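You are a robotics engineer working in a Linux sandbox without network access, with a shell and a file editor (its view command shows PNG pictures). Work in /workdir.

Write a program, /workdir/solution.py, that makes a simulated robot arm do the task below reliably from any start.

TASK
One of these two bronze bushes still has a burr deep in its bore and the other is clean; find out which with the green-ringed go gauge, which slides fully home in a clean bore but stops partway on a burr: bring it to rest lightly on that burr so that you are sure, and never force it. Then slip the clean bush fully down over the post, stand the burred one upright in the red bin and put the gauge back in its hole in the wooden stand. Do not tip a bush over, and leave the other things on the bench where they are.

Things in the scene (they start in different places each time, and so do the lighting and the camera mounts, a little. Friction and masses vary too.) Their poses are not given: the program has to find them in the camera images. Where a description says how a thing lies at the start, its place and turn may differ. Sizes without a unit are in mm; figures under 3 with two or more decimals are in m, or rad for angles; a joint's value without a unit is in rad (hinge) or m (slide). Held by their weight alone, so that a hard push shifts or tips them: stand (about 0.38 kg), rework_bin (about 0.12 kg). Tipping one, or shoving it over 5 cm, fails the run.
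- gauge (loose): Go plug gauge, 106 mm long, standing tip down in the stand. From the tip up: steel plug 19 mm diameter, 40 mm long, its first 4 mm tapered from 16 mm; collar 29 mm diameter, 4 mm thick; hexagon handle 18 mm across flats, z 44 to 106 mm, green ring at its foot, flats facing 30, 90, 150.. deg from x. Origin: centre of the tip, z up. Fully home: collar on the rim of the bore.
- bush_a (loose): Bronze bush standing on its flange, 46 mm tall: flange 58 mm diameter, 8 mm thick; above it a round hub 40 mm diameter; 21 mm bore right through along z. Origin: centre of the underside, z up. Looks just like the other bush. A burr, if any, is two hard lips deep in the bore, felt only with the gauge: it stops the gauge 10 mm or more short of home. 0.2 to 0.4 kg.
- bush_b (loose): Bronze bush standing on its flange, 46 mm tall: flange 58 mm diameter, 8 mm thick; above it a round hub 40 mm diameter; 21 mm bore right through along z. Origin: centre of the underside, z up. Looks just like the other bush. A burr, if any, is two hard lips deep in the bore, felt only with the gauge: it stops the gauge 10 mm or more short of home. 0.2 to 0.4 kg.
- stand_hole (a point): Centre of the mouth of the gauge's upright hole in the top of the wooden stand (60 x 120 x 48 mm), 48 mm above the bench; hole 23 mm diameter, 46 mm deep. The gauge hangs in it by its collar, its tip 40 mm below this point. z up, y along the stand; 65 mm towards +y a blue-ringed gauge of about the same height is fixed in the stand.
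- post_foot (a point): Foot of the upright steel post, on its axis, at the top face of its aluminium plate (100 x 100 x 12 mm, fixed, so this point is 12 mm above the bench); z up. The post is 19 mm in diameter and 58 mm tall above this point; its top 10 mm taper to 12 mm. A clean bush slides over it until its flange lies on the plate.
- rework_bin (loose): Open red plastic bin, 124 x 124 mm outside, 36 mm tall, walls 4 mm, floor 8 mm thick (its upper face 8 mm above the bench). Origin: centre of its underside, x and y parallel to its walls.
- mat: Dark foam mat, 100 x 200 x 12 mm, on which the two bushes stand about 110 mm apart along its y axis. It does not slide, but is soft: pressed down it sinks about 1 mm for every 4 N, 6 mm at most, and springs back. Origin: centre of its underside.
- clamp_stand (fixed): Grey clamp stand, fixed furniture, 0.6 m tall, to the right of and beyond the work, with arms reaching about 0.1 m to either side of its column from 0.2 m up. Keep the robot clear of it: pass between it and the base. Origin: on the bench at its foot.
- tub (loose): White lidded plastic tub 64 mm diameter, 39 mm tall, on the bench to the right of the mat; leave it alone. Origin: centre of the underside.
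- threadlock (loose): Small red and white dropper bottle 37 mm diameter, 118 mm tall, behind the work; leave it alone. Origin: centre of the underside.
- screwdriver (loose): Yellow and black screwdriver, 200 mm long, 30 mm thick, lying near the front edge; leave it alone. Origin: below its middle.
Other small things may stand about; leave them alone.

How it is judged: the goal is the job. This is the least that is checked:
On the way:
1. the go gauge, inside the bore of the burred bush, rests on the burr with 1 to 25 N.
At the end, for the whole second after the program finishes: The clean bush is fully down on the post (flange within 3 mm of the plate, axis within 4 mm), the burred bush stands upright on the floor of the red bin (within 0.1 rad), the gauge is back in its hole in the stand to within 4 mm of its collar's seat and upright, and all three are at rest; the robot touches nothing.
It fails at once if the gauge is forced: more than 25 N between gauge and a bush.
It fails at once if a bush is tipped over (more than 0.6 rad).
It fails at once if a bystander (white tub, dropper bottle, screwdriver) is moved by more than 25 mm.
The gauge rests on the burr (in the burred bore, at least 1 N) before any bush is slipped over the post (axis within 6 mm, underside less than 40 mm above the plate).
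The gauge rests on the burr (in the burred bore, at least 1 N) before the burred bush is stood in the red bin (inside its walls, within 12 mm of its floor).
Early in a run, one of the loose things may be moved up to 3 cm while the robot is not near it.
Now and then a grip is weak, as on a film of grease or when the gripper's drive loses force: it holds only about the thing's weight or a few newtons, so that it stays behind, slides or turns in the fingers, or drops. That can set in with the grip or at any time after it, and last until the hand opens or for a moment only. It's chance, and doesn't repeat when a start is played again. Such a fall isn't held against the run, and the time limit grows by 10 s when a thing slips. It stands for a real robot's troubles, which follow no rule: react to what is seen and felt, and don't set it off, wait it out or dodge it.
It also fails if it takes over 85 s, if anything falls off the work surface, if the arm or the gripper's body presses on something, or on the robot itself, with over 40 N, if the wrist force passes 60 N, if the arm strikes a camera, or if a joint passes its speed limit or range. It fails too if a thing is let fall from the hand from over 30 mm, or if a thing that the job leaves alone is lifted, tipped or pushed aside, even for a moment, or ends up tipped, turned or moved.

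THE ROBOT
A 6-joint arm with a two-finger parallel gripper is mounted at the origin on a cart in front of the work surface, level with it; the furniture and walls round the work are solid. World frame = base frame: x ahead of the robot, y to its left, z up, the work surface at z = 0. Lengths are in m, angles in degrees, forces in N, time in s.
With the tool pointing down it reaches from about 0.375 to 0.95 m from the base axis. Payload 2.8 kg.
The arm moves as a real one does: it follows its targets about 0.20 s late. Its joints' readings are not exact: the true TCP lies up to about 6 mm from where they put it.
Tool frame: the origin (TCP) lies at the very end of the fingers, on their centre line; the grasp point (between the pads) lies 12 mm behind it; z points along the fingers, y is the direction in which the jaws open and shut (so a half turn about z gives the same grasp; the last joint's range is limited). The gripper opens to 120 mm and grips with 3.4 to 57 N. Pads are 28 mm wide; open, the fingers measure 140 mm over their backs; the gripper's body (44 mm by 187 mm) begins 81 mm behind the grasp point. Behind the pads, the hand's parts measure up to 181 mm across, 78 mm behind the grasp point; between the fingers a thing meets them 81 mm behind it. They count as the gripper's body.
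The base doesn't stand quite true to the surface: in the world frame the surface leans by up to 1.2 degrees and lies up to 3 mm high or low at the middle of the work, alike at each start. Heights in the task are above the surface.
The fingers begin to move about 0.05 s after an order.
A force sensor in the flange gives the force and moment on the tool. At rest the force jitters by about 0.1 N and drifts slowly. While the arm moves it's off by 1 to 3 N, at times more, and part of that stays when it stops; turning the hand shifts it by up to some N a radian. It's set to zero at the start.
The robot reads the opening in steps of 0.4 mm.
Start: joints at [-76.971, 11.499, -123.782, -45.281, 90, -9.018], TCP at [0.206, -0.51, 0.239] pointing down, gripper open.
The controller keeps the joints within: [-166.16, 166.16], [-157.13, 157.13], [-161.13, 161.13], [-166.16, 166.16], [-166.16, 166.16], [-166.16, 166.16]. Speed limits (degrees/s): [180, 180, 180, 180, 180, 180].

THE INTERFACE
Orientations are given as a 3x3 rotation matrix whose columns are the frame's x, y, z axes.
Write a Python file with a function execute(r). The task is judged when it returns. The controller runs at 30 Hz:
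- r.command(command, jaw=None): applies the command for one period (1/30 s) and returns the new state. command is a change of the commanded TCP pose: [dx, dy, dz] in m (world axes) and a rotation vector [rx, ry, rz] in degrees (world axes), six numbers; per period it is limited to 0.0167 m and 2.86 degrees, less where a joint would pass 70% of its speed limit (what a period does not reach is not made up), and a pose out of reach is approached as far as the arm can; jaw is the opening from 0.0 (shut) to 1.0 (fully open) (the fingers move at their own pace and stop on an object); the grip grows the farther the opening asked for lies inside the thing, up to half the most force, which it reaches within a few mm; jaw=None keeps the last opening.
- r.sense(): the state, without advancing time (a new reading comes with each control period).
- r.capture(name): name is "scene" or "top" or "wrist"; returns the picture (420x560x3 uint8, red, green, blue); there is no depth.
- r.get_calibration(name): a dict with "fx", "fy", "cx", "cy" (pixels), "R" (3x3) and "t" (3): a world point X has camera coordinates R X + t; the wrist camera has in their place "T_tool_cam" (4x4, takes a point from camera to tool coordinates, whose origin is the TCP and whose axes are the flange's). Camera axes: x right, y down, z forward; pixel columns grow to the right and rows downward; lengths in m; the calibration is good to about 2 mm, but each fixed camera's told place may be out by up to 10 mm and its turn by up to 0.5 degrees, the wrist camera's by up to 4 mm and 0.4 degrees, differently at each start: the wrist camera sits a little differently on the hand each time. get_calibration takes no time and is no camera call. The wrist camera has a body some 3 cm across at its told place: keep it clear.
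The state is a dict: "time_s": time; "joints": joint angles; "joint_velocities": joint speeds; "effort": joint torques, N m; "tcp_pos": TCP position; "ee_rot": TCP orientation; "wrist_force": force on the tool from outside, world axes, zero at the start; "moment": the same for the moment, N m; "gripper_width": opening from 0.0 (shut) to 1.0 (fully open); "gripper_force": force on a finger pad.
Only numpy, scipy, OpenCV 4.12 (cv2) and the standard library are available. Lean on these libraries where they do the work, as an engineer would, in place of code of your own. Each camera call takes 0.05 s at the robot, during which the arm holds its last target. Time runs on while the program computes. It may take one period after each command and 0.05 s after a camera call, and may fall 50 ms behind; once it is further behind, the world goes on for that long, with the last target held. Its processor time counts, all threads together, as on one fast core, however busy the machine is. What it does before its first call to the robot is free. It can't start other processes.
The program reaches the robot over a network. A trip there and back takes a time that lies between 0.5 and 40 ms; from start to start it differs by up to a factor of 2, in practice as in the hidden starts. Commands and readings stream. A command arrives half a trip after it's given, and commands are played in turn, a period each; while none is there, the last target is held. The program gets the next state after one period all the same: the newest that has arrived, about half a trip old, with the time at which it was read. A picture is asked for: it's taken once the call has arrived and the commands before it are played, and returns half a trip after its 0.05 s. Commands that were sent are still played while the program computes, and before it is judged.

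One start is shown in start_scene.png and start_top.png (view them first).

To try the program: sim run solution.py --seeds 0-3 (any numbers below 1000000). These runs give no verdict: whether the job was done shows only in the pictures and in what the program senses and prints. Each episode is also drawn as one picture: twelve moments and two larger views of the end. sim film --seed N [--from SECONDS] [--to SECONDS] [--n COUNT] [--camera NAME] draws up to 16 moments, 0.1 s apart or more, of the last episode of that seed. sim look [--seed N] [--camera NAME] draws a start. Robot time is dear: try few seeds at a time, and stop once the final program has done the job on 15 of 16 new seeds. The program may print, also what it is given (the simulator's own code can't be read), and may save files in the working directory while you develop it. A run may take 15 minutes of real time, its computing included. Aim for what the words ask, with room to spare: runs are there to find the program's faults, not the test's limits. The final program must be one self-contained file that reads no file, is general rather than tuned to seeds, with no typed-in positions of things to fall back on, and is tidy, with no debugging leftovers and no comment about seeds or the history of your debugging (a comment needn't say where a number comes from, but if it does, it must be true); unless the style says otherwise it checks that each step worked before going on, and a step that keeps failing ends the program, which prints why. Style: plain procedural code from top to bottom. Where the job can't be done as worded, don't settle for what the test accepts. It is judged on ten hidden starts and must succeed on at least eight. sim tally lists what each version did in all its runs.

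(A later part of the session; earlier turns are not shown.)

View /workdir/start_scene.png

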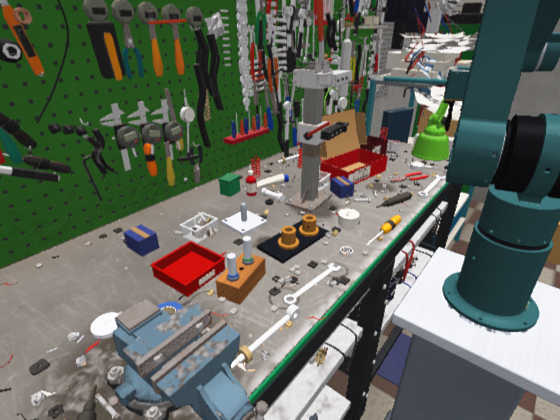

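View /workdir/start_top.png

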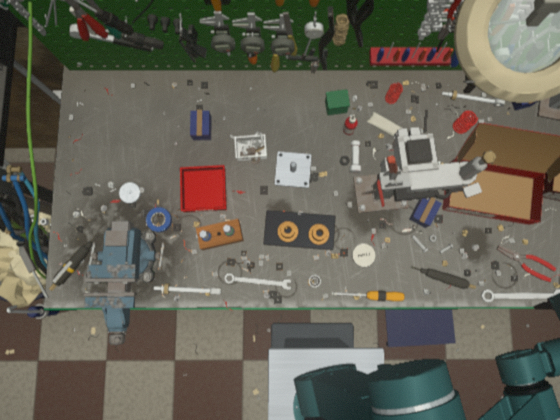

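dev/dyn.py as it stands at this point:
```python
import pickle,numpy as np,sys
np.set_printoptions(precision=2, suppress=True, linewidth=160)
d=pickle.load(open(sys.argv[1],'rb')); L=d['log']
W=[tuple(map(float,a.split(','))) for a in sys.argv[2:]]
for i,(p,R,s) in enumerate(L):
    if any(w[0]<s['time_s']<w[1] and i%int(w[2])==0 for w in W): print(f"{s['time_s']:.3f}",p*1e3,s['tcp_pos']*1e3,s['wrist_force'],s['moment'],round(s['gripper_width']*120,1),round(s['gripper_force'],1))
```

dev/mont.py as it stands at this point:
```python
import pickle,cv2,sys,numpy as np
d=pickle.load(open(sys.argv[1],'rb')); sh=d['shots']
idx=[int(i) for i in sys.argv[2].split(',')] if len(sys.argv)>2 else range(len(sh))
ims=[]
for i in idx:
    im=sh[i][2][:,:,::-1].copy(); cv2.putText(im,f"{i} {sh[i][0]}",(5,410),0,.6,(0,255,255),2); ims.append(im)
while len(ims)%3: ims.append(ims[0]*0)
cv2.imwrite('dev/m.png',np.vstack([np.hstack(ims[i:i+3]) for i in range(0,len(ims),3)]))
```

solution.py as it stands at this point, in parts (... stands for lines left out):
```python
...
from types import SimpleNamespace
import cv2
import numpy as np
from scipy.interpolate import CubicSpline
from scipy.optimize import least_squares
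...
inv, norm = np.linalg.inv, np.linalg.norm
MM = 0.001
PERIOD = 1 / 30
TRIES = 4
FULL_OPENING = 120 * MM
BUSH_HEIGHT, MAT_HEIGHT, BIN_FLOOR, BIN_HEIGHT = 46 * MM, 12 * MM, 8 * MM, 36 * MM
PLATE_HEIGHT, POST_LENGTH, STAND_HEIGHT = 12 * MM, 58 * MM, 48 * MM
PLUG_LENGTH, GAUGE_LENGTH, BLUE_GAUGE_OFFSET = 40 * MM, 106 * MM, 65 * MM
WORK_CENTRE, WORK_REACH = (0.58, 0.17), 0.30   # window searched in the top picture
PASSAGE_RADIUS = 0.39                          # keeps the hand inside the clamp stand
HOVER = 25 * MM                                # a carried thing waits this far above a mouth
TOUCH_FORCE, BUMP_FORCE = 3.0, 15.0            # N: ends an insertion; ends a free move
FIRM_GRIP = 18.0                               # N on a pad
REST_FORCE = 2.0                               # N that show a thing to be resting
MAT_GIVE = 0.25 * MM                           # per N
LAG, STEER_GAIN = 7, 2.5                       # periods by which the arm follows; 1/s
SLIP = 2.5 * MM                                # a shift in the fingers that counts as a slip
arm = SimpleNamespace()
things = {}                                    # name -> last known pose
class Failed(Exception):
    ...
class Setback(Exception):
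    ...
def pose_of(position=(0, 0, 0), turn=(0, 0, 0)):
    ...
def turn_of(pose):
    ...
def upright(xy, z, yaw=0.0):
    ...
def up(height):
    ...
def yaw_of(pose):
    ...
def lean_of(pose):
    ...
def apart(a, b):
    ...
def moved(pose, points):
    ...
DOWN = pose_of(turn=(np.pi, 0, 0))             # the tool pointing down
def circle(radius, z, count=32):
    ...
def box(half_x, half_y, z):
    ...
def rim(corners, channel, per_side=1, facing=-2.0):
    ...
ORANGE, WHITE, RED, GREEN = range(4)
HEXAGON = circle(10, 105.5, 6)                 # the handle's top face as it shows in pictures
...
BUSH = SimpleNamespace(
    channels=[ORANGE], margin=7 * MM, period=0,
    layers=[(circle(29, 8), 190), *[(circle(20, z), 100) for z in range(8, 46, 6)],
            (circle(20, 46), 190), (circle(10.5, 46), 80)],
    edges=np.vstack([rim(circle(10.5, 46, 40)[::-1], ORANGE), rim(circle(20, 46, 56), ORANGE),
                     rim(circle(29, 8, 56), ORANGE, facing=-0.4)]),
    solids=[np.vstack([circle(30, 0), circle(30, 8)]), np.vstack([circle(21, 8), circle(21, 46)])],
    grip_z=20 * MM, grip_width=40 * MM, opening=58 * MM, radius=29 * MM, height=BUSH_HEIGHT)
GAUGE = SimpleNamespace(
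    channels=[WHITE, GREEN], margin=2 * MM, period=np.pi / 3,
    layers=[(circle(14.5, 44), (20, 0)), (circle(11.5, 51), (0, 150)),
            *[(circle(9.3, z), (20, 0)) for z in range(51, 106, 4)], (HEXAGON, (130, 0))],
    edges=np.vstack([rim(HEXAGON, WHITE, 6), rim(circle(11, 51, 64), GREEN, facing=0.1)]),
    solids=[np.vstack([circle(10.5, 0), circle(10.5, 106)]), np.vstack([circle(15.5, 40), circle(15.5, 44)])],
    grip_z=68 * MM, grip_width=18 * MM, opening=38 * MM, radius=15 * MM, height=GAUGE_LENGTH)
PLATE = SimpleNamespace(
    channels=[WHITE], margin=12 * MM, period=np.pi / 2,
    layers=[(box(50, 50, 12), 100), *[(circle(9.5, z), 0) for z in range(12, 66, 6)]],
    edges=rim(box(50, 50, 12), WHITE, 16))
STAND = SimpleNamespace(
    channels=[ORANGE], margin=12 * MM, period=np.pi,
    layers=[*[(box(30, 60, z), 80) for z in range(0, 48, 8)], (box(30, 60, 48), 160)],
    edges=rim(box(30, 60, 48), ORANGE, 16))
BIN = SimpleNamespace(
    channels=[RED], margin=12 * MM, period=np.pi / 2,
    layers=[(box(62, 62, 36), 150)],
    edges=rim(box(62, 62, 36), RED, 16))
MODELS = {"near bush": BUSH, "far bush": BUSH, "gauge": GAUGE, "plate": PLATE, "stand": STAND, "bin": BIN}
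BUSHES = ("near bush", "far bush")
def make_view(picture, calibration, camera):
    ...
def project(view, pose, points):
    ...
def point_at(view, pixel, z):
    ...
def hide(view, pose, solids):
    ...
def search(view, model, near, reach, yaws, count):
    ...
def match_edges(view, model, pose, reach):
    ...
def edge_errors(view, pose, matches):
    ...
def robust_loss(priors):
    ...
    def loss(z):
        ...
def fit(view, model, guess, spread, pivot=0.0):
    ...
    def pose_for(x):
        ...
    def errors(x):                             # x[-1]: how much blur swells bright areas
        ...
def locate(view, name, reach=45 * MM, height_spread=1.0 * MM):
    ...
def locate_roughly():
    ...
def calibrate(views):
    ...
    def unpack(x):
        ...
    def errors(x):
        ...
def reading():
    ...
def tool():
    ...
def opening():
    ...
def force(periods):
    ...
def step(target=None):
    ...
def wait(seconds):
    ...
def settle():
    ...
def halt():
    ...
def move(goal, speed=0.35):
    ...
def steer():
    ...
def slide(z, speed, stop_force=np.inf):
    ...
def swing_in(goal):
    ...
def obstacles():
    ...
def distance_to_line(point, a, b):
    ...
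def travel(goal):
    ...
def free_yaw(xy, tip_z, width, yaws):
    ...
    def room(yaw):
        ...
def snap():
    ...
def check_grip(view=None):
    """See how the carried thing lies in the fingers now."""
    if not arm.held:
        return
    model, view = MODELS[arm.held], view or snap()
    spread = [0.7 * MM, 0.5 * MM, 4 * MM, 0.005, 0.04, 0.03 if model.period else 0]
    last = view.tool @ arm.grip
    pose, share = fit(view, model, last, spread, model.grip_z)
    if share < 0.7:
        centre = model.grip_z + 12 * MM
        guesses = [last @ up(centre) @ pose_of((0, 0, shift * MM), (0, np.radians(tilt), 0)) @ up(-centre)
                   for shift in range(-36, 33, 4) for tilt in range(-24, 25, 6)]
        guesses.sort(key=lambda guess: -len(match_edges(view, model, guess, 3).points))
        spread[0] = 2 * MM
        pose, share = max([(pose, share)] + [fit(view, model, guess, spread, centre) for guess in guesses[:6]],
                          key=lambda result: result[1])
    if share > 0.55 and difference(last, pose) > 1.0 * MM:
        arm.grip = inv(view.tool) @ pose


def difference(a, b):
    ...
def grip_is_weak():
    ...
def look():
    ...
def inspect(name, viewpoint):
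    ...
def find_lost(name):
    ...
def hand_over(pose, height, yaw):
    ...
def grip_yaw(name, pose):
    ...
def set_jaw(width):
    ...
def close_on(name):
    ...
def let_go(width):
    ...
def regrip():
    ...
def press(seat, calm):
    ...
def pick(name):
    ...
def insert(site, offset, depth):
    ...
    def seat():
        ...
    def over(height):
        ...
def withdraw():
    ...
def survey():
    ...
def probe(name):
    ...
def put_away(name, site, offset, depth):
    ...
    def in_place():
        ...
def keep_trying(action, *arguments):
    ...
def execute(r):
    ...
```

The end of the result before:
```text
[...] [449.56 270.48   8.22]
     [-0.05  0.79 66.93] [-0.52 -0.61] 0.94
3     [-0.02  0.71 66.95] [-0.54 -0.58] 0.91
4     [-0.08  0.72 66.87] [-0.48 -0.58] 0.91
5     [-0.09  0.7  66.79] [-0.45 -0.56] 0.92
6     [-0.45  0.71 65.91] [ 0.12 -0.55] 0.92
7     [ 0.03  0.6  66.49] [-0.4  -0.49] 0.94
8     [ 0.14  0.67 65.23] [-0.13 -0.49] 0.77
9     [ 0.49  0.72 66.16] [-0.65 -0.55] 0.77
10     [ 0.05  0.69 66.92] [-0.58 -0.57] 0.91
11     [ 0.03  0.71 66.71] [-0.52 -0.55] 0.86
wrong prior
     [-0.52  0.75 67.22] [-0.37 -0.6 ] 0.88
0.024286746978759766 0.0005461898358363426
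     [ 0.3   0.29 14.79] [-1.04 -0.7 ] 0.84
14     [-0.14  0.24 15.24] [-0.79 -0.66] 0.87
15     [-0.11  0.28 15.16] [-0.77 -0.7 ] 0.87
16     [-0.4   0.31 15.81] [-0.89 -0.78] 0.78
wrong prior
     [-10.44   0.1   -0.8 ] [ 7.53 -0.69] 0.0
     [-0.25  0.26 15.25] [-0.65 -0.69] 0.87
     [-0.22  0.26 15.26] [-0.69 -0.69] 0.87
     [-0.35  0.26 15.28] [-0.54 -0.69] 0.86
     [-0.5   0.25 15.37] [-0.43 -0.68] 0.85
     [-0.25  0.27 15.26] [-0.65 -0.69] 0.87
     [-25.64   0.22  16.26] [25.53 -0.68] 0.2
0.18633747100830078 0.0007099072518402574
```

```bash
cd /workdir; python3 - <<'E'
s=open('/workdir/solution.py').read()
s=s.replace('''    if share > 0.55 and difference(last, pose) > 1.0 * MM:''','''    if share > 0.55 and (apart(last, pose) > 0.7 * MM or difference(last, pose) > 2 * MM):''')
open('/workdir/solution.py','w').write(s)
E
cat solution.py dev/rec.py > dev/run.py; sim run dev/run.py --seeds 2; cat dev/r*.txt
```

```text
seed 2: ran (77.59 s, 0.58 s of it while the program computed)
  peaks (forces smoothed over 0.04 s; joint_speed as a share of its limit): {'wrist_N': 11.57, 'joint_speed': 0.53}
  printed:
    16.8 s: in the near bush the gauge stops 17.9 mm short of home with 7.9 N
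    25.2 s: the gauge is in place
    37.9 s: the far bush is in place
    48.7 s: the near bush is not on its seat
    57.9 s: the near bush is not on its seat
    67.0 s: the near bush is not on its seat
    76.2 s: the near bush is not on its seat
    Stopped: 4 tries came to nothing, the last because the near bush is not on its seat
    rec 498.190
seed 2 drawn, picture: /workdir/pics/film_4_2.png
1 run
  0.00-  3.17 swing_in  
  3.50-  3.50 check_grip  
  5.76-  5.76 check_grip  
  7.42-  7.42 check_grip  
  7.42-  7.42 locate near bush [447.47 152.08   4.83] lean [0. 0.] yaw 0.0[0, 0.05, 0.78]
  7.42-  7.42 locate far bush [437.61  55.37  10.04] lean [0. 0.] yaw 0.0[0.17, 0.86]
  7.42-  7.42 locate plate [609.5   89.92  -4.74] lean [0. 0.] yaw 85.6[0.5, 1.0, 0.5]
  7.42-  7.42 locate stand None[0.0]
  7.42-  7.42 locate near bush [448.92 146.22   6.83] lean [0. 0.] yaw 0.0[0.77]
  7.42-  7.42 locate far bush [437.52  50.69   8.19] lean [0. 0.] yaw 0.0[0.73, 0.74, 0.18]
  7.42-  7.42 locate plate [610.31  84.74  -3.27] lean [0. 0.] yaw 85.7[1.0]
  7.42-  7.42 locate stand [449.28 317.15  -7.69] lean [0. 0.] yaw 13.0[0.0, 0.78, 0.83]
  7.42-  7.42 locate near bush [448.17 148.82   9.38] lean [0. 0.] yaw 0.0[0.77]
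  7.42-  7.42 locate far bush None[0.45]
  7.42-  7.42 locate plate [609.89  85.03  -3.81] lean [0. 0.] yaw 85.4[1.0]
  7.42-  7.42 locate stand [443.95 337.28  -8.07] lean [0. 0.] yaw 12.9[0.4, 0.93, 0.09]
  7.42-  7.42 calibrate  True [3.82 1.32 0.82] [-0.09 -0.32 -0.08] bench [-0.6  -0.84  0.  ] -4.6
  7.42-  7.42 locate stand [448.12 337.43  -1.09] lean [0. 0.] yaw 13.2[0.93]
  7.42-  7.42 locate gauge [455.3  308.27   7.73] lean [0. 0.] yaw 5.2[0.0, 0.96]
  7.42-  8.29 travel  
  8.88-  8.88 check_grip  
  8.88-  8.88 locate gauge [454.95 308.01   7.71] lean [0. 0.] yaw 3.5[1.0]
 10.35- 10.68 close_on gauge [ 0.35  0.01 67.59] lean [0.19 0.38] yaw 0.6[1.0]
 11.25- 11.35 check_grip  [ 0.35  0.01 67.59] lean [0.19 0.38] yaw 0.6[0.98]
  7.42- 11.35 pick gauge 
 12.32- 12.41 check_grip  [ 0.35  0.01 67.59] lean [0.19 0.38] yaw 0.6[0.98]
 11.35- 12.41 withdraw  
 12.54- 12.63 check_grip  [ 0.35  0.01 67.59] lean [0.19 0.38] yaw 0.6[1.0]
 12.41- 13.43 travel  
 13.99- 13.99 check_grip  [ 0.35  0.01 67.59] lean [0.19 0.38] yaw 0.6[1.0]
 13.99- 13.99 locate near bush [451.62 148.09  12.94] lean [0. 0.] yaw 0.0[0.84]
 16.73- 16.82 check_grip  [ 0.35  0.01 67.59] lean [0.19 0.38] yaw 0.6[0.97]
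 14.56- 16.82 press  h 15.9 F 7.9 trim [-0.47  0.15]
 17.99- 18.09 check_grip  [ 0.35  0.01 67.59] lean [0.19 0.38] yaw 0.6[0.91]
 17.12- 18.09 withdraw  
 18.09- 19.52 travel  
 19.88- 19.88 check_grip  [ 0.35  0.01 67.59] lean [0.19 0.38] yaw 0.6[1.0]
 19.88- 19.88 locate stand [448.06 337.46  -1.1 ] lean [0. 0.] yaw 13.2[0.91]
 23.62- 23.71 check_grip  [ 0.35  0.01 67.59] lean [0.19 0.38] yaw 0.6[1.0]
 20.45- 23.71 press  h 1.1 F 9.1 trim [-2.17 -0.36]
 24.81- 24.81 check_grip  
 24.04- 24.81 withdraw  
 25.23- 25.23 check_grip  
 25.23- 25.23 locate gauge [455.25 309.12   9.6 ] lean [0.45 0.06] yaw 3.0[1.0]
 25.23- 26.33 travel  
 26.87- 26.87 check_grip  
 26.87- 26.87 locate far bush [439.79  52.74  12.01] lean [0. 0.] yaw 0.0[0.88]
 28.53- 28.83 close_on far bush [-0.41  0.49 20.43] lean [-0.23  0.14] yaw 0.0[0.83]
 29.40- 29.49 check_grip  [-0.41  0.49 20.43] lean [-0.23  0.14] yaw 0.0[0.83]
 25.23- 29.49 pick far bush 
 29.49- 29.49 withdraw  
 30.16- 30.25 check_grip  [-0.41  0.49 20.43] lean [-0.23  0.14] yaw 0.0[0.83]
 29.49- 31.12 travel  
 31.74- 31.74 check_grip  [-0.41  0.49 20.43] lean [-0.23  0.14] yaw 0.0[0.86]
 31.74- 31.74 locate plate [612.49  87.94  -1.79] lean [0. 0.] yaw 85.5[1.0]
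 36.31- 36.41 check_grip  [-0.41  0.49 20.43] lean [-0.23  0.14] yaw 0.0[0.73]
 32.34- 36.41 press  h 0.4 F 12.4 trim [2.05 0.45]
 37.51- 37.51 check_grip  
 36.74- 37.51 withdraw  
 37.94- 37.94 check_grip  
 37.94- 37.94 locate far bush [611.54  88.66   7.23] lean [0. 0.] yaw 0.0[0.86]
 37.94- 38.77 travel  
 39.37- 39.37 check_grip  
 39.37- 39.37 locate near bush [451.63 148.3   12.27] lean [0. 0.] yaw 0.0[0.91]
 40.63- 40.92 close_on near bush [-0.96  0.48 20.66] lean [-0.35  0.1 ] yaw 0.0[0.81]
 41.49- 41.58 check_grip  [-0.96  0.48 20.66] lean [-0.35  0.1 ] yaw 0.0[0.82]
 37.94- 41.58 pick near bush 
 41.58- 41.58 withdraw  
 41.95- 42.04 check_grip  [-0.96  0.48 20.66] lean [-0.35  0.1 ] yaw 0.0[0.8]
 41.58- 43.14 travel  
 43.77- 43.77 check_grip  [-0.1   0.46 20.11] lean [-0.99  0.1 ] yaw 0.0[0.77]
 43.77- 43.77 locate bin [614.55 350.5    4.23] lean [0. 0.] yaw 80.8[0.62, 1.0, 0.0]
 47.21- 47.31 check_grip  [-0.1   0.46 20.11] lean [-0.99  0.1 ] yaw 0.0[0.75]
 44.51- 47.31 press  h -4.0 F -0.3 trim [-0.29  0.62]
 48.27- 48.27 check_grip  
 47.64- 48.27 withdraw  
 48.70- 48.70 check_grip  
 48.70- 48.70 locate near bush [614.54 350.68   8.49] lean [0. 0.] yaw -0.1[0.84]
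 48.97- 48.97 withdraw  
 48.97- 49.13 travel  
 49.52- 49.52 check_grip  
 49.52- 49.52 locate near bush [614.6  350.63   8.59] lean [0. 0.] yaw -0.1[0.82]
 50.83- 51.12 close_on near bush [-0.47  0.51 21.1 ] lean [-0.27  0.03] yaw -0.0[0.76]
 51.68- 51.78 check_grip  [-0.47  0.51 21.1 ] lean [-0.27  0.03] yaw -0.0[0.76]
 48.97- 51.78 pick near bush 
 52.52- 52.62 check_grip  [-0.47  0.51 21.1 ] lean [-0.27  0.03] yaw -0.0[0.74]
 51.78- 52.62 withdraw  
 52.62- 52.75 travel  
 53.14- 53.14 check_grip  [-0.47  0.51 21.1 ] lean [-0.27  0.03] yaw -0.0[0.77]
 53.14- 53.14 locate bin [614.8  350.46   4.81] lean [0. 0.] yaw 80.8[1.0]
 56.41- 56.50 check_grip  [-0.47  0.51 21.1 ] lean [-0.27  0.03] yaw -0.0[0.79]
 53.71- 56.50 press  h -3.9 F 0.2 trim [-0.49  0.22]
 57.47- 57.47 check_grip  
 56.83- 57.47 withdraw  
 57.89- 57.89 check_grip  
 57.89- 57.89 locate near bush [613.94 351.89   8.67] lean [0. 0.] yaw 0.1[0.81]
 58.16- 58.16 withdraw  
 58.16- 58.33 travel  
 58.69- 58.69 check_grip  
 58.69- 58.69 locate near bush [613.97 351.82   8.8 ] lean [0. 0.] yaw 0.1[0.85]
 59.99- 60.29 close_on near bush [-1.3   0.55 21.39] lean [-0.14  0.  ] yaw 0.0[0.77]
 60.86- 60.95 check_grip  [-2.14  0.5  21.92] lean [0.52 0.05] yaw -0.0[0.77]
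 58.16- 60.95 pick near bush 
 61.68- 61.77 check_grip  [-2.14  0.5  21.92] lean [0.52 0.05] yaw -0.0[0.79]
 60.95- 61.77 withdraw  
 61.77- 61.94 travel  
 62.27- 62.27 check_grip  [-0.84  0.51 21.81] lean [-0.86  0.04] yaw 0.0[0.74]
 62.27- 62.27 locate bin [615.05 350.42   5.04] lean [0. 0.] yaw 80.8[0.98]
 65.53- 65.63 check_grip  [-0.84  0.51 21.81] lean [-0.86  0.04] yaw 0.0[0.77]
 62.83- 65.63 press  h -3.9 F 0.0 trim [-0.59  0.78]
 66.60- 66.60 check_grip  
 65.97- 66.60 withdraw  
 67.03- 67.03 check_grip  
 67.03- 67.03 locate near bush [614.73 351.2    8.7 ] lean [0. 0.] yaw 0.0[0.82]
 67.30- 67.30 withdraw  
 67.30- 67.47 travel  
 67.86- 67.86 check_grip  
 67.86- 67.86 locate near bush [614.71 351.19   8.69] lean [0. 0.] yaw 0.0[0.82]
 69.16- 69.45 close_on near bush [-0.47  0.53 21.29] lean [-0.25  0.03] yaw 0.0[0.77]
 70.02- 70.11 check_grip  [-0.47  0.53 21.29] lean [-0.25  0.03] yaw 0.0[0.75]
 67.30- 70.11 pick near bush 
 70.84- 70.94 check_grip  [-0.47  0.53 21.29] lean [-0.25  0.03] yaw 0.0[0.77]
 70.11- 70.94 withdraw  
 70.94- 71.11 travel  
 71.47- 71.47 check_grip  [-0.47  0.53 21.29] lean [-0.25  0.03] yaw 0.0[0.79]
 71.47- 71.47 locate bin [614.84 350.53   4.92] lean [0. 0.] yaw 80.8[1.0]
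 74.71- 74.80 check_grip  [-0.47  0.53 21.29] lean [-0.25  0.03] yaw 0.0[0.75]
 72.01- 74.80 press  h -3.9 F -0.1 trim [-0.88  0.88]
 75.77- 75.77 check_grip  
 75.13- 75.77 withdraw  
 76.19- 76.19 check_grip  
 76.19- 76.19 locate near bush [614.34 351.38   8.58] lean [0. 0.] yaw -0.0[0.85]
```

View /workdir/pics/film_4_2.png

```bash
cd /workdir; cp dev/r498.190.pkl dev/s2.pkl; python3 dev/dyn.py dev/s2.pkl 13.4,17,3 19.5,23.8,4 31.5,36.5,4; python3 dev/mont.py dev/s2.pkl 1,2,3,9,10,12,19,21,26
```

View /workdir/dev/m.png

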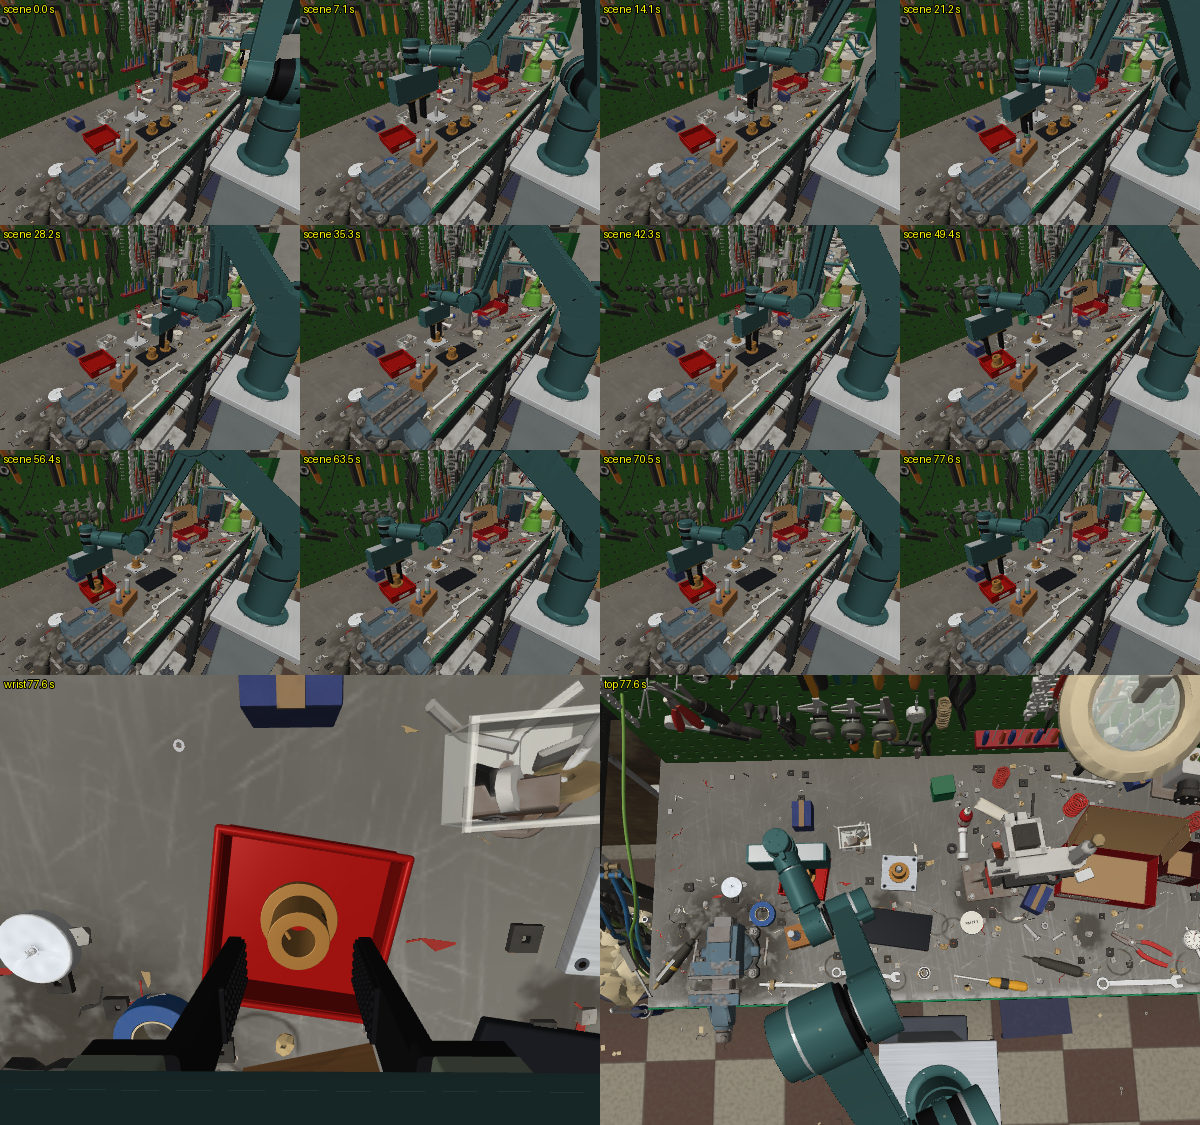

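```text
13.467 [449.41 150.42 145.87] [450.34 174.26 145.09] [-0.06  0.37 -1.38] [-0.13  0.   -0.01] 17.9 28.5
13.567 [449.41 150.42 145.87] [450.03 161.06 145.97] [-0.34  0.59 -1.96] [-0.11  0.02 -0.  ] 17.9 28.5
13.667 [449.41 150.42 145.87] [449.77 155.39 146.18] [ 0.72  0.59 -1.48] [-0.04  0.02  0.01] 17.9 28.5
13.767 [449.41 150.42 145.87] [449.44 153.24 146.  ] [ 0.48  1.09 -2.31] [-0.02  0.02  0.02] 17.9 28.5
13.867 [449.41 150.42 145.87] [449.31 152.32 145.9 ] [ 0.59  0.87 -1.77] [-0.01  0.02  0.  ] 17.9 28.5
14.025 [449.1  150.26 146.16] [449.24 151.67 145.85] [-0.11  1.15 -1.92] [-0.    0.02  0.  ] 17.9 28.5
14.125 [448.84 150.07 143.78] [449.16 151.42 145.88] [ 0.25  1.19 -2.2 ] [ 0.    0.02 -0.  ] 17.9 28.5
14.225 [448.9  150.03 139.78] [449.17 151.09 146.1 ] [ 0.16  1.28 -2.04] [-0.01  0.04  0.  ] 17.9 28.5
14.325 [448.95 149.99 135.78] [450.78 151.12 146.82] [ 0.54  2.09 -0.52] [ 0.02 -0.03  0.01] 17.9 28.5
14.425 [449.01 149.94 131.78] [449.97 150.61 142.2 ] [ 0.22  0.63 -1.66] [-0.    0.04 -0.  ] 17.9 28.5
14.525 [449.07 149.9  127.78] [449.24 150.17 137.1 ] [-0.73  1.08 -1.47] [-0.02  0.02 -0.01] 17.9 28.5
14.625 [449.1  149.89 126.11] [448.73 149.87 132.42] [ 0.29  1.14 -0.87] [-0.    0.03  0.01] 17.9 28.5
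14.725 [449.13 149.86 124.11] [448.23 149.67 128.78] [ 0.13  0.63 -1.37] [-0.    0.03 -0.  ] 17.9 28.5
14.825 [449.16 149.84 122.11] [448.34 149.67 126.44] [-0.55  0.17 -1.17] [ 0.01  0.02 -0.01] 17.9 28.5
14.925 [449.18 149.82 120.11] [448.48 149.67 124.31] [-0.64  1.05 -1.29] [-0.01  0.02 -0.  ] 17.9 28.5
15.025 [449.21 149.8  118.11] [448.63 149.68 122.23] [-0.94  0.83 -1.14] [ 0.01  0.02 -0.01] 17.9 28.5
15.125 [449.24 149.78 116.11] [448.81 149.58 120.19] [-0.85  0.9  -0.68] [-0.    0.02 -0.02] 17.9 28.5
15.225 [449.27 149.76 114.11] [448.96 149.59 118.16] [ 0.18  0.88 -1.  ] [-0.01  0.01 -0.  ] 17.9 28.5
15.325 [449.3  149.74 112.11] [449.06 149.6  116.12] [-0.19  1.55 -0.44] [-0.02  0.02 -0.01] 17.9 28.5
15.425 [449.33 149.72 110.11] [449.16 149.62 114.11] [ 0.54  1.08 -0.5 ] [-0.02  0.02 -0.  ] 17.9 28.5
15.525 [449.36 149.7  108.12] [449.24 149.64 112.11] [-0.54  0.93 -0.78] [-0.    0.01 -0.01] 17.9 28.5
15.625 [449.39 149.67 106.12] [449.31 149.64 110.11] [-0.33  0.89 -0.88] [ 0.    0.01 -0.02] 17.9 28.5
15.725 [449.42 149.65 104.12] [449.37 149.65 108.12] [-0.2   0.3  -1.03] [-0.01  0.02 -0.01] 17.9 28.5
15.825 [449.45 149.63 102.12] [449.41 149.66 106.12] [-0.33  1.67 -0.94] [-0.02  0.02 -0.01] 17.9 28.5
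15.925 [449.48 149.61 100.12] [449.43 149.65 104.11] [-0.18  1.35 -0.29] [-0.02  0.02 -0.  ] 17.9 28.5
16.025 [449.51 149.59  98.12] [449.45 149.65 102.11] [-0.32  0.66 -0.33] [-0.01  0.02 -0.01] 17.9 28.5
16.125 [449.54 149.57  96.12] [449.46 149.65 100.11] [-0.21  0.97 -1.16] [-0.01  0.02 -0.  ] 17.9 28.5
16.225 [449.57 149.55  94.12] [450.12 149.74  98.73] [-1.26 -0.03  4.13] [-0.1   0.39  0.  ] 17.9 28.5
16.325 [449.5  149.6   98.72] [450.32 149.78  97.18] [-2.12  0.97  7.43] [-0.12  0.58 -0.02] 17.9 28.5
16.425 [449.5  149.6   98.72] [450.51 149.82  97.39] [-1.78  1.    6.84] [-0.12  0.52 -0.01] 17.9 28.5
16.525 [449.5  149.6   98.72] [450.49 149.82  97.43] [-1.81  0.62  6.75] [-0.12  0.52 -0.01] 17.9 28.5
16.625 [449.5  149.6   98.72] [450.47 149.8   97.41] [-2.28  1.22  6.76] [-0.13  0.48 -0.02] 17.9 28.5
16.725 [449.5  149.6   98.72] [450.44 149.8   97.39] [-2.12  0.73  6.59] [-0.12  0.48 -0.  ] 17.9 28.5
16.892 [449.5  149.6   98.72] [450.45 149.8   97.37] [-2.15  0.35  6.49] [-0.12  0.46 -0.02] 17.9 28.5
16.992 [449.5  149.6   98.72] [450.43 149.8   97.36] [-2.12  0.5   6.9 ] [-0.11  0.47 -0.  ] 17.9 28.5
19.525 [452.67 310.15 132.78] [452.63 310.07 137.45] [ 0.02  0.56 -0.83] [ 0. -0.  0.] 17.9 28.5
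19.658 [452.67 310.15 132.78] [451.08 309.4  132.85] [ 0.12  0.69 -2.15] [-0.03  0.06 -0.01] 17.9 28.5
19.792 [452.67 310.15 132.78] [452.45 310.15 132.74] [ 0.33  0.98 -1.09] [-0.01  0.01 -0.  ] 17.9 28.5
19.983 [452.67 310.15 130.1 ] [453.01 310.51 132.98] [ 0.17  1.19 -1.88] [0.01 0.02 0.  ] 17.9 28.5
20.117 [452.75 310.09 124.77] [453.78 310.93 132.22] [-0.05  0.74 -0.89] [-0.01  0.   -0.01] 17.9 28.5
20.250 [452.83 310.03 119.44] [454.39 311.2  128.26] [ 0.3   0.85 -1.3 ] [-0.01  0.01 -0.01] 17.9 28.5
20.383 [452.91 309.98 114.1 ] [453.83 310.97 122.98] [-0.05  0.96 -1.32] [-0.    0.02 -0.01] 17.9 28.5
20.517 [452.93 309.96 112.44] [452.21 310.14 117.07] [-0.72  0.41 -1.84] [-0.   -0.01 -0.  ] 17.9 28.5
20.650 [452.97 309.93 109.77] [451.69 309.89 113.95] [-0.03  1.37 -1.04] [-0.01  0.02 -0.  ] 17.9 28.5
20.783 [453.01 309.9  107.11] [451.65 309.88 111.32] [-0.06  0.9  -1.55] [-0.02  0.02 -0.  ] 17.9 28.5
20.917 [453.05 309.88 104.44] [451.72 309.92 108.53] [ 0.11  1.26 -0.59] [-0.02  0.02 -0.  ] 17.9 28.5
21.050 [453.09 309.85 101.77] [451.74 309.91 105.66] [-0.12  1.95 -1.1 ] [-0.02  0.01  0.  ] 17.9 28.5
21.183 [453.13 309.82  99.11] [451.68 309.88 102.74] [-0.98  1.   -0.82] [ 0.    0.02 -0.01] 17.9 28.5
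21.317 [453.17 309.79  96.44] [452.18 309.05  99.85] [-0.02  1.34 -1.11] [-0.    0.02 -0.01] 17.9 28.5
21.450 [453.2  309.76  93.77] [452.43 308.44  96.9 ] [-0.52  0.68 -0.9 ] [-0.02  0.01 -0.01] 17.9 28.5
21.583 [453.24 309.73  91.11] [452.31 308.2   93.86] [-0.46  0.58 -1.27] [-0.01  0.01 -0.  ] 17.9 28.5
21.717 [453.28 309.71  88.44] [453.54 308.77  91.64] [-0.72  0.29 -0.24] [-0.03 -0.   -0.01] 17.9 28.5
21.850 [453.32 309.68  85.78] [454.67 309.45  89.39] [-0.59 -0.23 -1.38] [ 0.04  0.1  -0.01] 17.9 28.5
21.983 [453.36 309.65  83.11] [454.94 309.58  86.74] [-0.5   0.11 -1.14] [-0.02  0.18 -0.01] 17.9 28.5
22.117 [453.4  309.62  80.44] [455.1  309.6   84.28] [-0.45  1.11 -0.33] [-0.03  0.19 -0.01] 17.9 28.5
22.250 [453.44 309.59  77.78] [455.3  309.61  81.89] [-0.84  0.57 -0.63] [-0.03  0.17 -0.  ] 17.9 28.5
22.383 [453.48 309.57  75.11] [455.42 309.65  79.48] [ 0.32  0.26 -0.42] [-0.04  0.18 -0.  ] 17.9 28.5
22.517 [453.51 309.54  72.78] [455.55 309.73  77.09] [-0.77  0.42 -1.55] [-0.04  0.18 -0.01] 17.9 28.5
22.650 [453.54 309.53  71.18] [455.38 310.11  74.79] [-0.91  0.66 -0.97] [-0.04  0.09 -0.01] 17.9 28.5
22.783 [453.56 309.51  69.58] [455.11 310.65  73.18] [-1.17  0.27 -0.46] [-0.15  0.14 -0.01] 17.9 28.5
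22.917 [453.58 309.49  67.98] [453.66 310.47  71.21] [ 0.05  0.99 -0.45] [-0.02  0.03  0.01] 17.9 28.5
23.050 [453.61 309.47  66.38] [452.43 309.91  69.16] [-0.79  0.69 -0.71] [-0.03  0.01 -0.02] 17.9 28.5
23.183 [453.57 309.5   68.93] [453.21 310.32  68.86] [-1.53  0.13  7.55] [-0.22  0.44 -0.01] 17.9 28.5
23.317 [453.57 309.5   68.93] [453.34 310.38  68.84] [-1.77  0.29  7.96] [-0.19  0.39 -0.01] 17.9 28.5
23.450 [453.57 309.5   68.93] [453.36 310.4   68.85] [-2.01  0.19  8.07] [-0.2   0.4  -0.02] 17.9 28.5
23.583 [453.57 309.5   68.93] [453.33 310.37  68.82] [-1.86 -0.07  8.05] [-0.2   0.38 -0.02] 17.9 28.5
23.775 [453.57 309.5   68.93] [453.33 310.4   68.83] [0.22 1.27 3.82] [ 0.02 -0.08 -0.  ] 18.3 0.6
31.550 [611.28  89.35 113.03] [609.81  88.5  112.99] [-0.55  0.92 -3.08] [ 0.01 -0.01 -0.01] 39.2 28.5
31.742 [611.28  89.35 113.03] [610.74  89.09 112.92] [-0.12  0.89 -1.63] [-0.02 -0.01 -0.01] 39.2 28.5
31.875 [611.31  89.68 110.23] [611.04  89.23 112.91] [-0.69  1.07 -2.11] [-0.01 -0.01 -0.01] 39.2 28.5
32.008 [611.39  89.62 104.9 ] [610.44  89.5  110.67] [-0.59  1.23 -1.5 ] [ 0.01 -0.01 -0.  ] 39.2 28.5
32.142 [611.47  89.57  99.56] [609.96  89.54 105.73] [ 0.25  0.91 -1.6 ] [-0.01  0.01  0.  ] 39.2 28.5
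32.275 [611.54  89.51  94.23] [610.68  89.55 101.05] [-0.05  1.28 -1.5 ] [-0.02  0.04 -0.  ] 39.2 28.5
32.408 [611.59  89.48  91.23] [612.1   89.56  96.55] [-0.84  0.19 -1.61] [ 0.   -0.04 -0.02] 39.2 28.5
32.542 [611.63  89.45  88.57] [612.22  89.55  92.52] [-0.86  0.82 -1.41] [-0.01  0.01 -0.02] 39.2 28.5
32.675 [611.67  89.42  85.9 ] [612.57  89.56  89.97] [ 0.03  1.32 -1.56] [-0.02  0.02  0.  ] 39.2 28.5
32.808 [611.71  89.39  83.23] [612.79  89.55  87.52] [ 0.15  0.77 -2.06] [-0.01 -0.    0.01] 39.2 28.5
32.942 [611.74  89.37  80.57] [612.95  89.56  85.07] [ 0.04  0.34 -1.63] [-0.02  0.01  0.  ] 39.2 28.5
33.075 [611.78  89.34  77.9 ] [613.12  89.57  82.71] [ 0.01  0.55 -1.24] [-0.02  0.02 -0.01] 39.2 28.5
33.208 [611.82  89.31  75.23] [613.29  89.57  80.34] [-0.02  0.21 -2.11] [-0.01  0.   -0.  ] 39.2 28.5
33.342 [611.86  89.28  72.57] [613.47  89.58  78.06] [ 0.16  1.18 -1.35] [-0.01 -0.03  0.  ] 39.2 28.5
33.475 [611.9   89.25  69.9 ] [611.6   89.55  74.5 ] [-0.33  0.8  -1.64] [-0.02 -0.04 -0.01] 39.2 28.5
33.608 [611.94  89.22  67.24] [611.36  89.34  72.06] [ 1.52  0.26 -0.48] [-0.14 -0.3   0.  ] 39.2 28.5
33.742 [611.98  89.2   64.57] [611.25  89.2   69.42] [ 1.69 -0.39 -0.59] [-0.2  -0.49  0.  ] 39.2 28.5
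33.875 [612.02  89.17  61.9 ] [611.22  89.11  66.71] [ 2.86 -0.47 -0.77] [-0.23 -0.77 -0.01] 39.2 28.5
34.008 [612.06  89.14  59.24] [611.16  89.06  63.95] [ 5.16 -0.57 -0.14] [-0.25 -1.12  0.01] 39.2 28.5
34.142 [612.1   89.11  56.57] [611.15  89.01  61.26] [ 6.35 -0.54  0.24] [-0.25 -1.44  0.01] 39.2 28.5
34.275 [612.14  89.08  53.9 ] [611.17  88.96  58.62] [ 8.44 -0.52  0.15] [-0.26 -1.74  0.02] 39.2 28.5
34.408 [612.17  89.06  51.24] [611.21  88.93  56.03] [9.54 0.12 0.66] [-0.27 -2.06  0.03] 39.2 28.5
34.542 [612.21  89.03  48.57] [611.3   88.91  53.26] [ 9.16 -0.1   0.59] [-0.28 -2.    0.02] 39.2 28.5
34.675 [612.25  89.    45.91] [611.4   88.92  50.43] [ 8.49 -0.37  0.52] [-0.29 -1.91  0.  ] 39.2 28.5
34.808 [612.29  88.97  43.24] [611.47  88.85  47.56] [ 8.64 -1.13  0.57] [-0.3  -1.82  0.02] 39.2 28.5
34.942 [612.33  88.94  40.57] [611.52  88.83  44.71] [ 7.85 -0.82  0.26] [-0.33 -1.72  0.02] 39.2 28.5
35.075 [612.37  88.92  37.91] [611.58  88.79  41.86] [ 7.71 -1.43  0.03] [-0.34 -1.63  0.  ] 39.2 28.5
35.208 [612.41  88.89  35.24] [611.63  88.78  39.02] [ 7.59 -0.38  0.13] [-0.37 -1.51  0.  ] 39.2 28.5
35.342 [612.44  88.87  33.17] [611.61  88.73  36.11] [ 7.44 -1.73 -0.35] [-0.38 -1.41  0.02] 39.2 28.5
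35.475 [612.46  88.85  31.57] [611.62  88.73  33.54] [ 6.07 -1.02  0.11] [-0.41 -1.35 -0.  ] 39.2 28.5
35.608 [612.49  88.83  29.97] [611.63  88.73  31.52] [ 6.3  -1.72 -0.22] [-0.41 -1.22  0.01] 39.2 28.5
35.742 [612.51  88.82  28.37] [611.65  88.69  29.67] [ 5.79 -0.6  -0.68] [-0.41 -1.13  0.01] 39.2 28.5
35.875 [612.5   88.82  29.12] [612.39  89.34  29.02] [-1.92 -0.37 10.43] [-0.11  0.37  0.  ] 39.2 28.5
36.008 [612.5   88.82  29.12] [612.93  89.56  29.02] [-2.42 -0.19 11.11] [-0.    0.53 -0.  ] 39.2 28.5
36.142 [612.5   88.82  29.12] [612.96  89.56  29.02] [-2.7   0.07 10.91] [0.02 0.49 0.  ] 39.2 28.5
36.275 [612.5   88.82  29.12] [612.93  89.56  29.01] [-2.86  0.18 10.49] [0.03 0.5  0.  ] 39.2 28.5
36.475 [612.5   88.82  29.12] [612.9   89.56  28.95] [0.95 0.44 3.76] [-0.   -0.14 -0.01] 39.6 0.1
```

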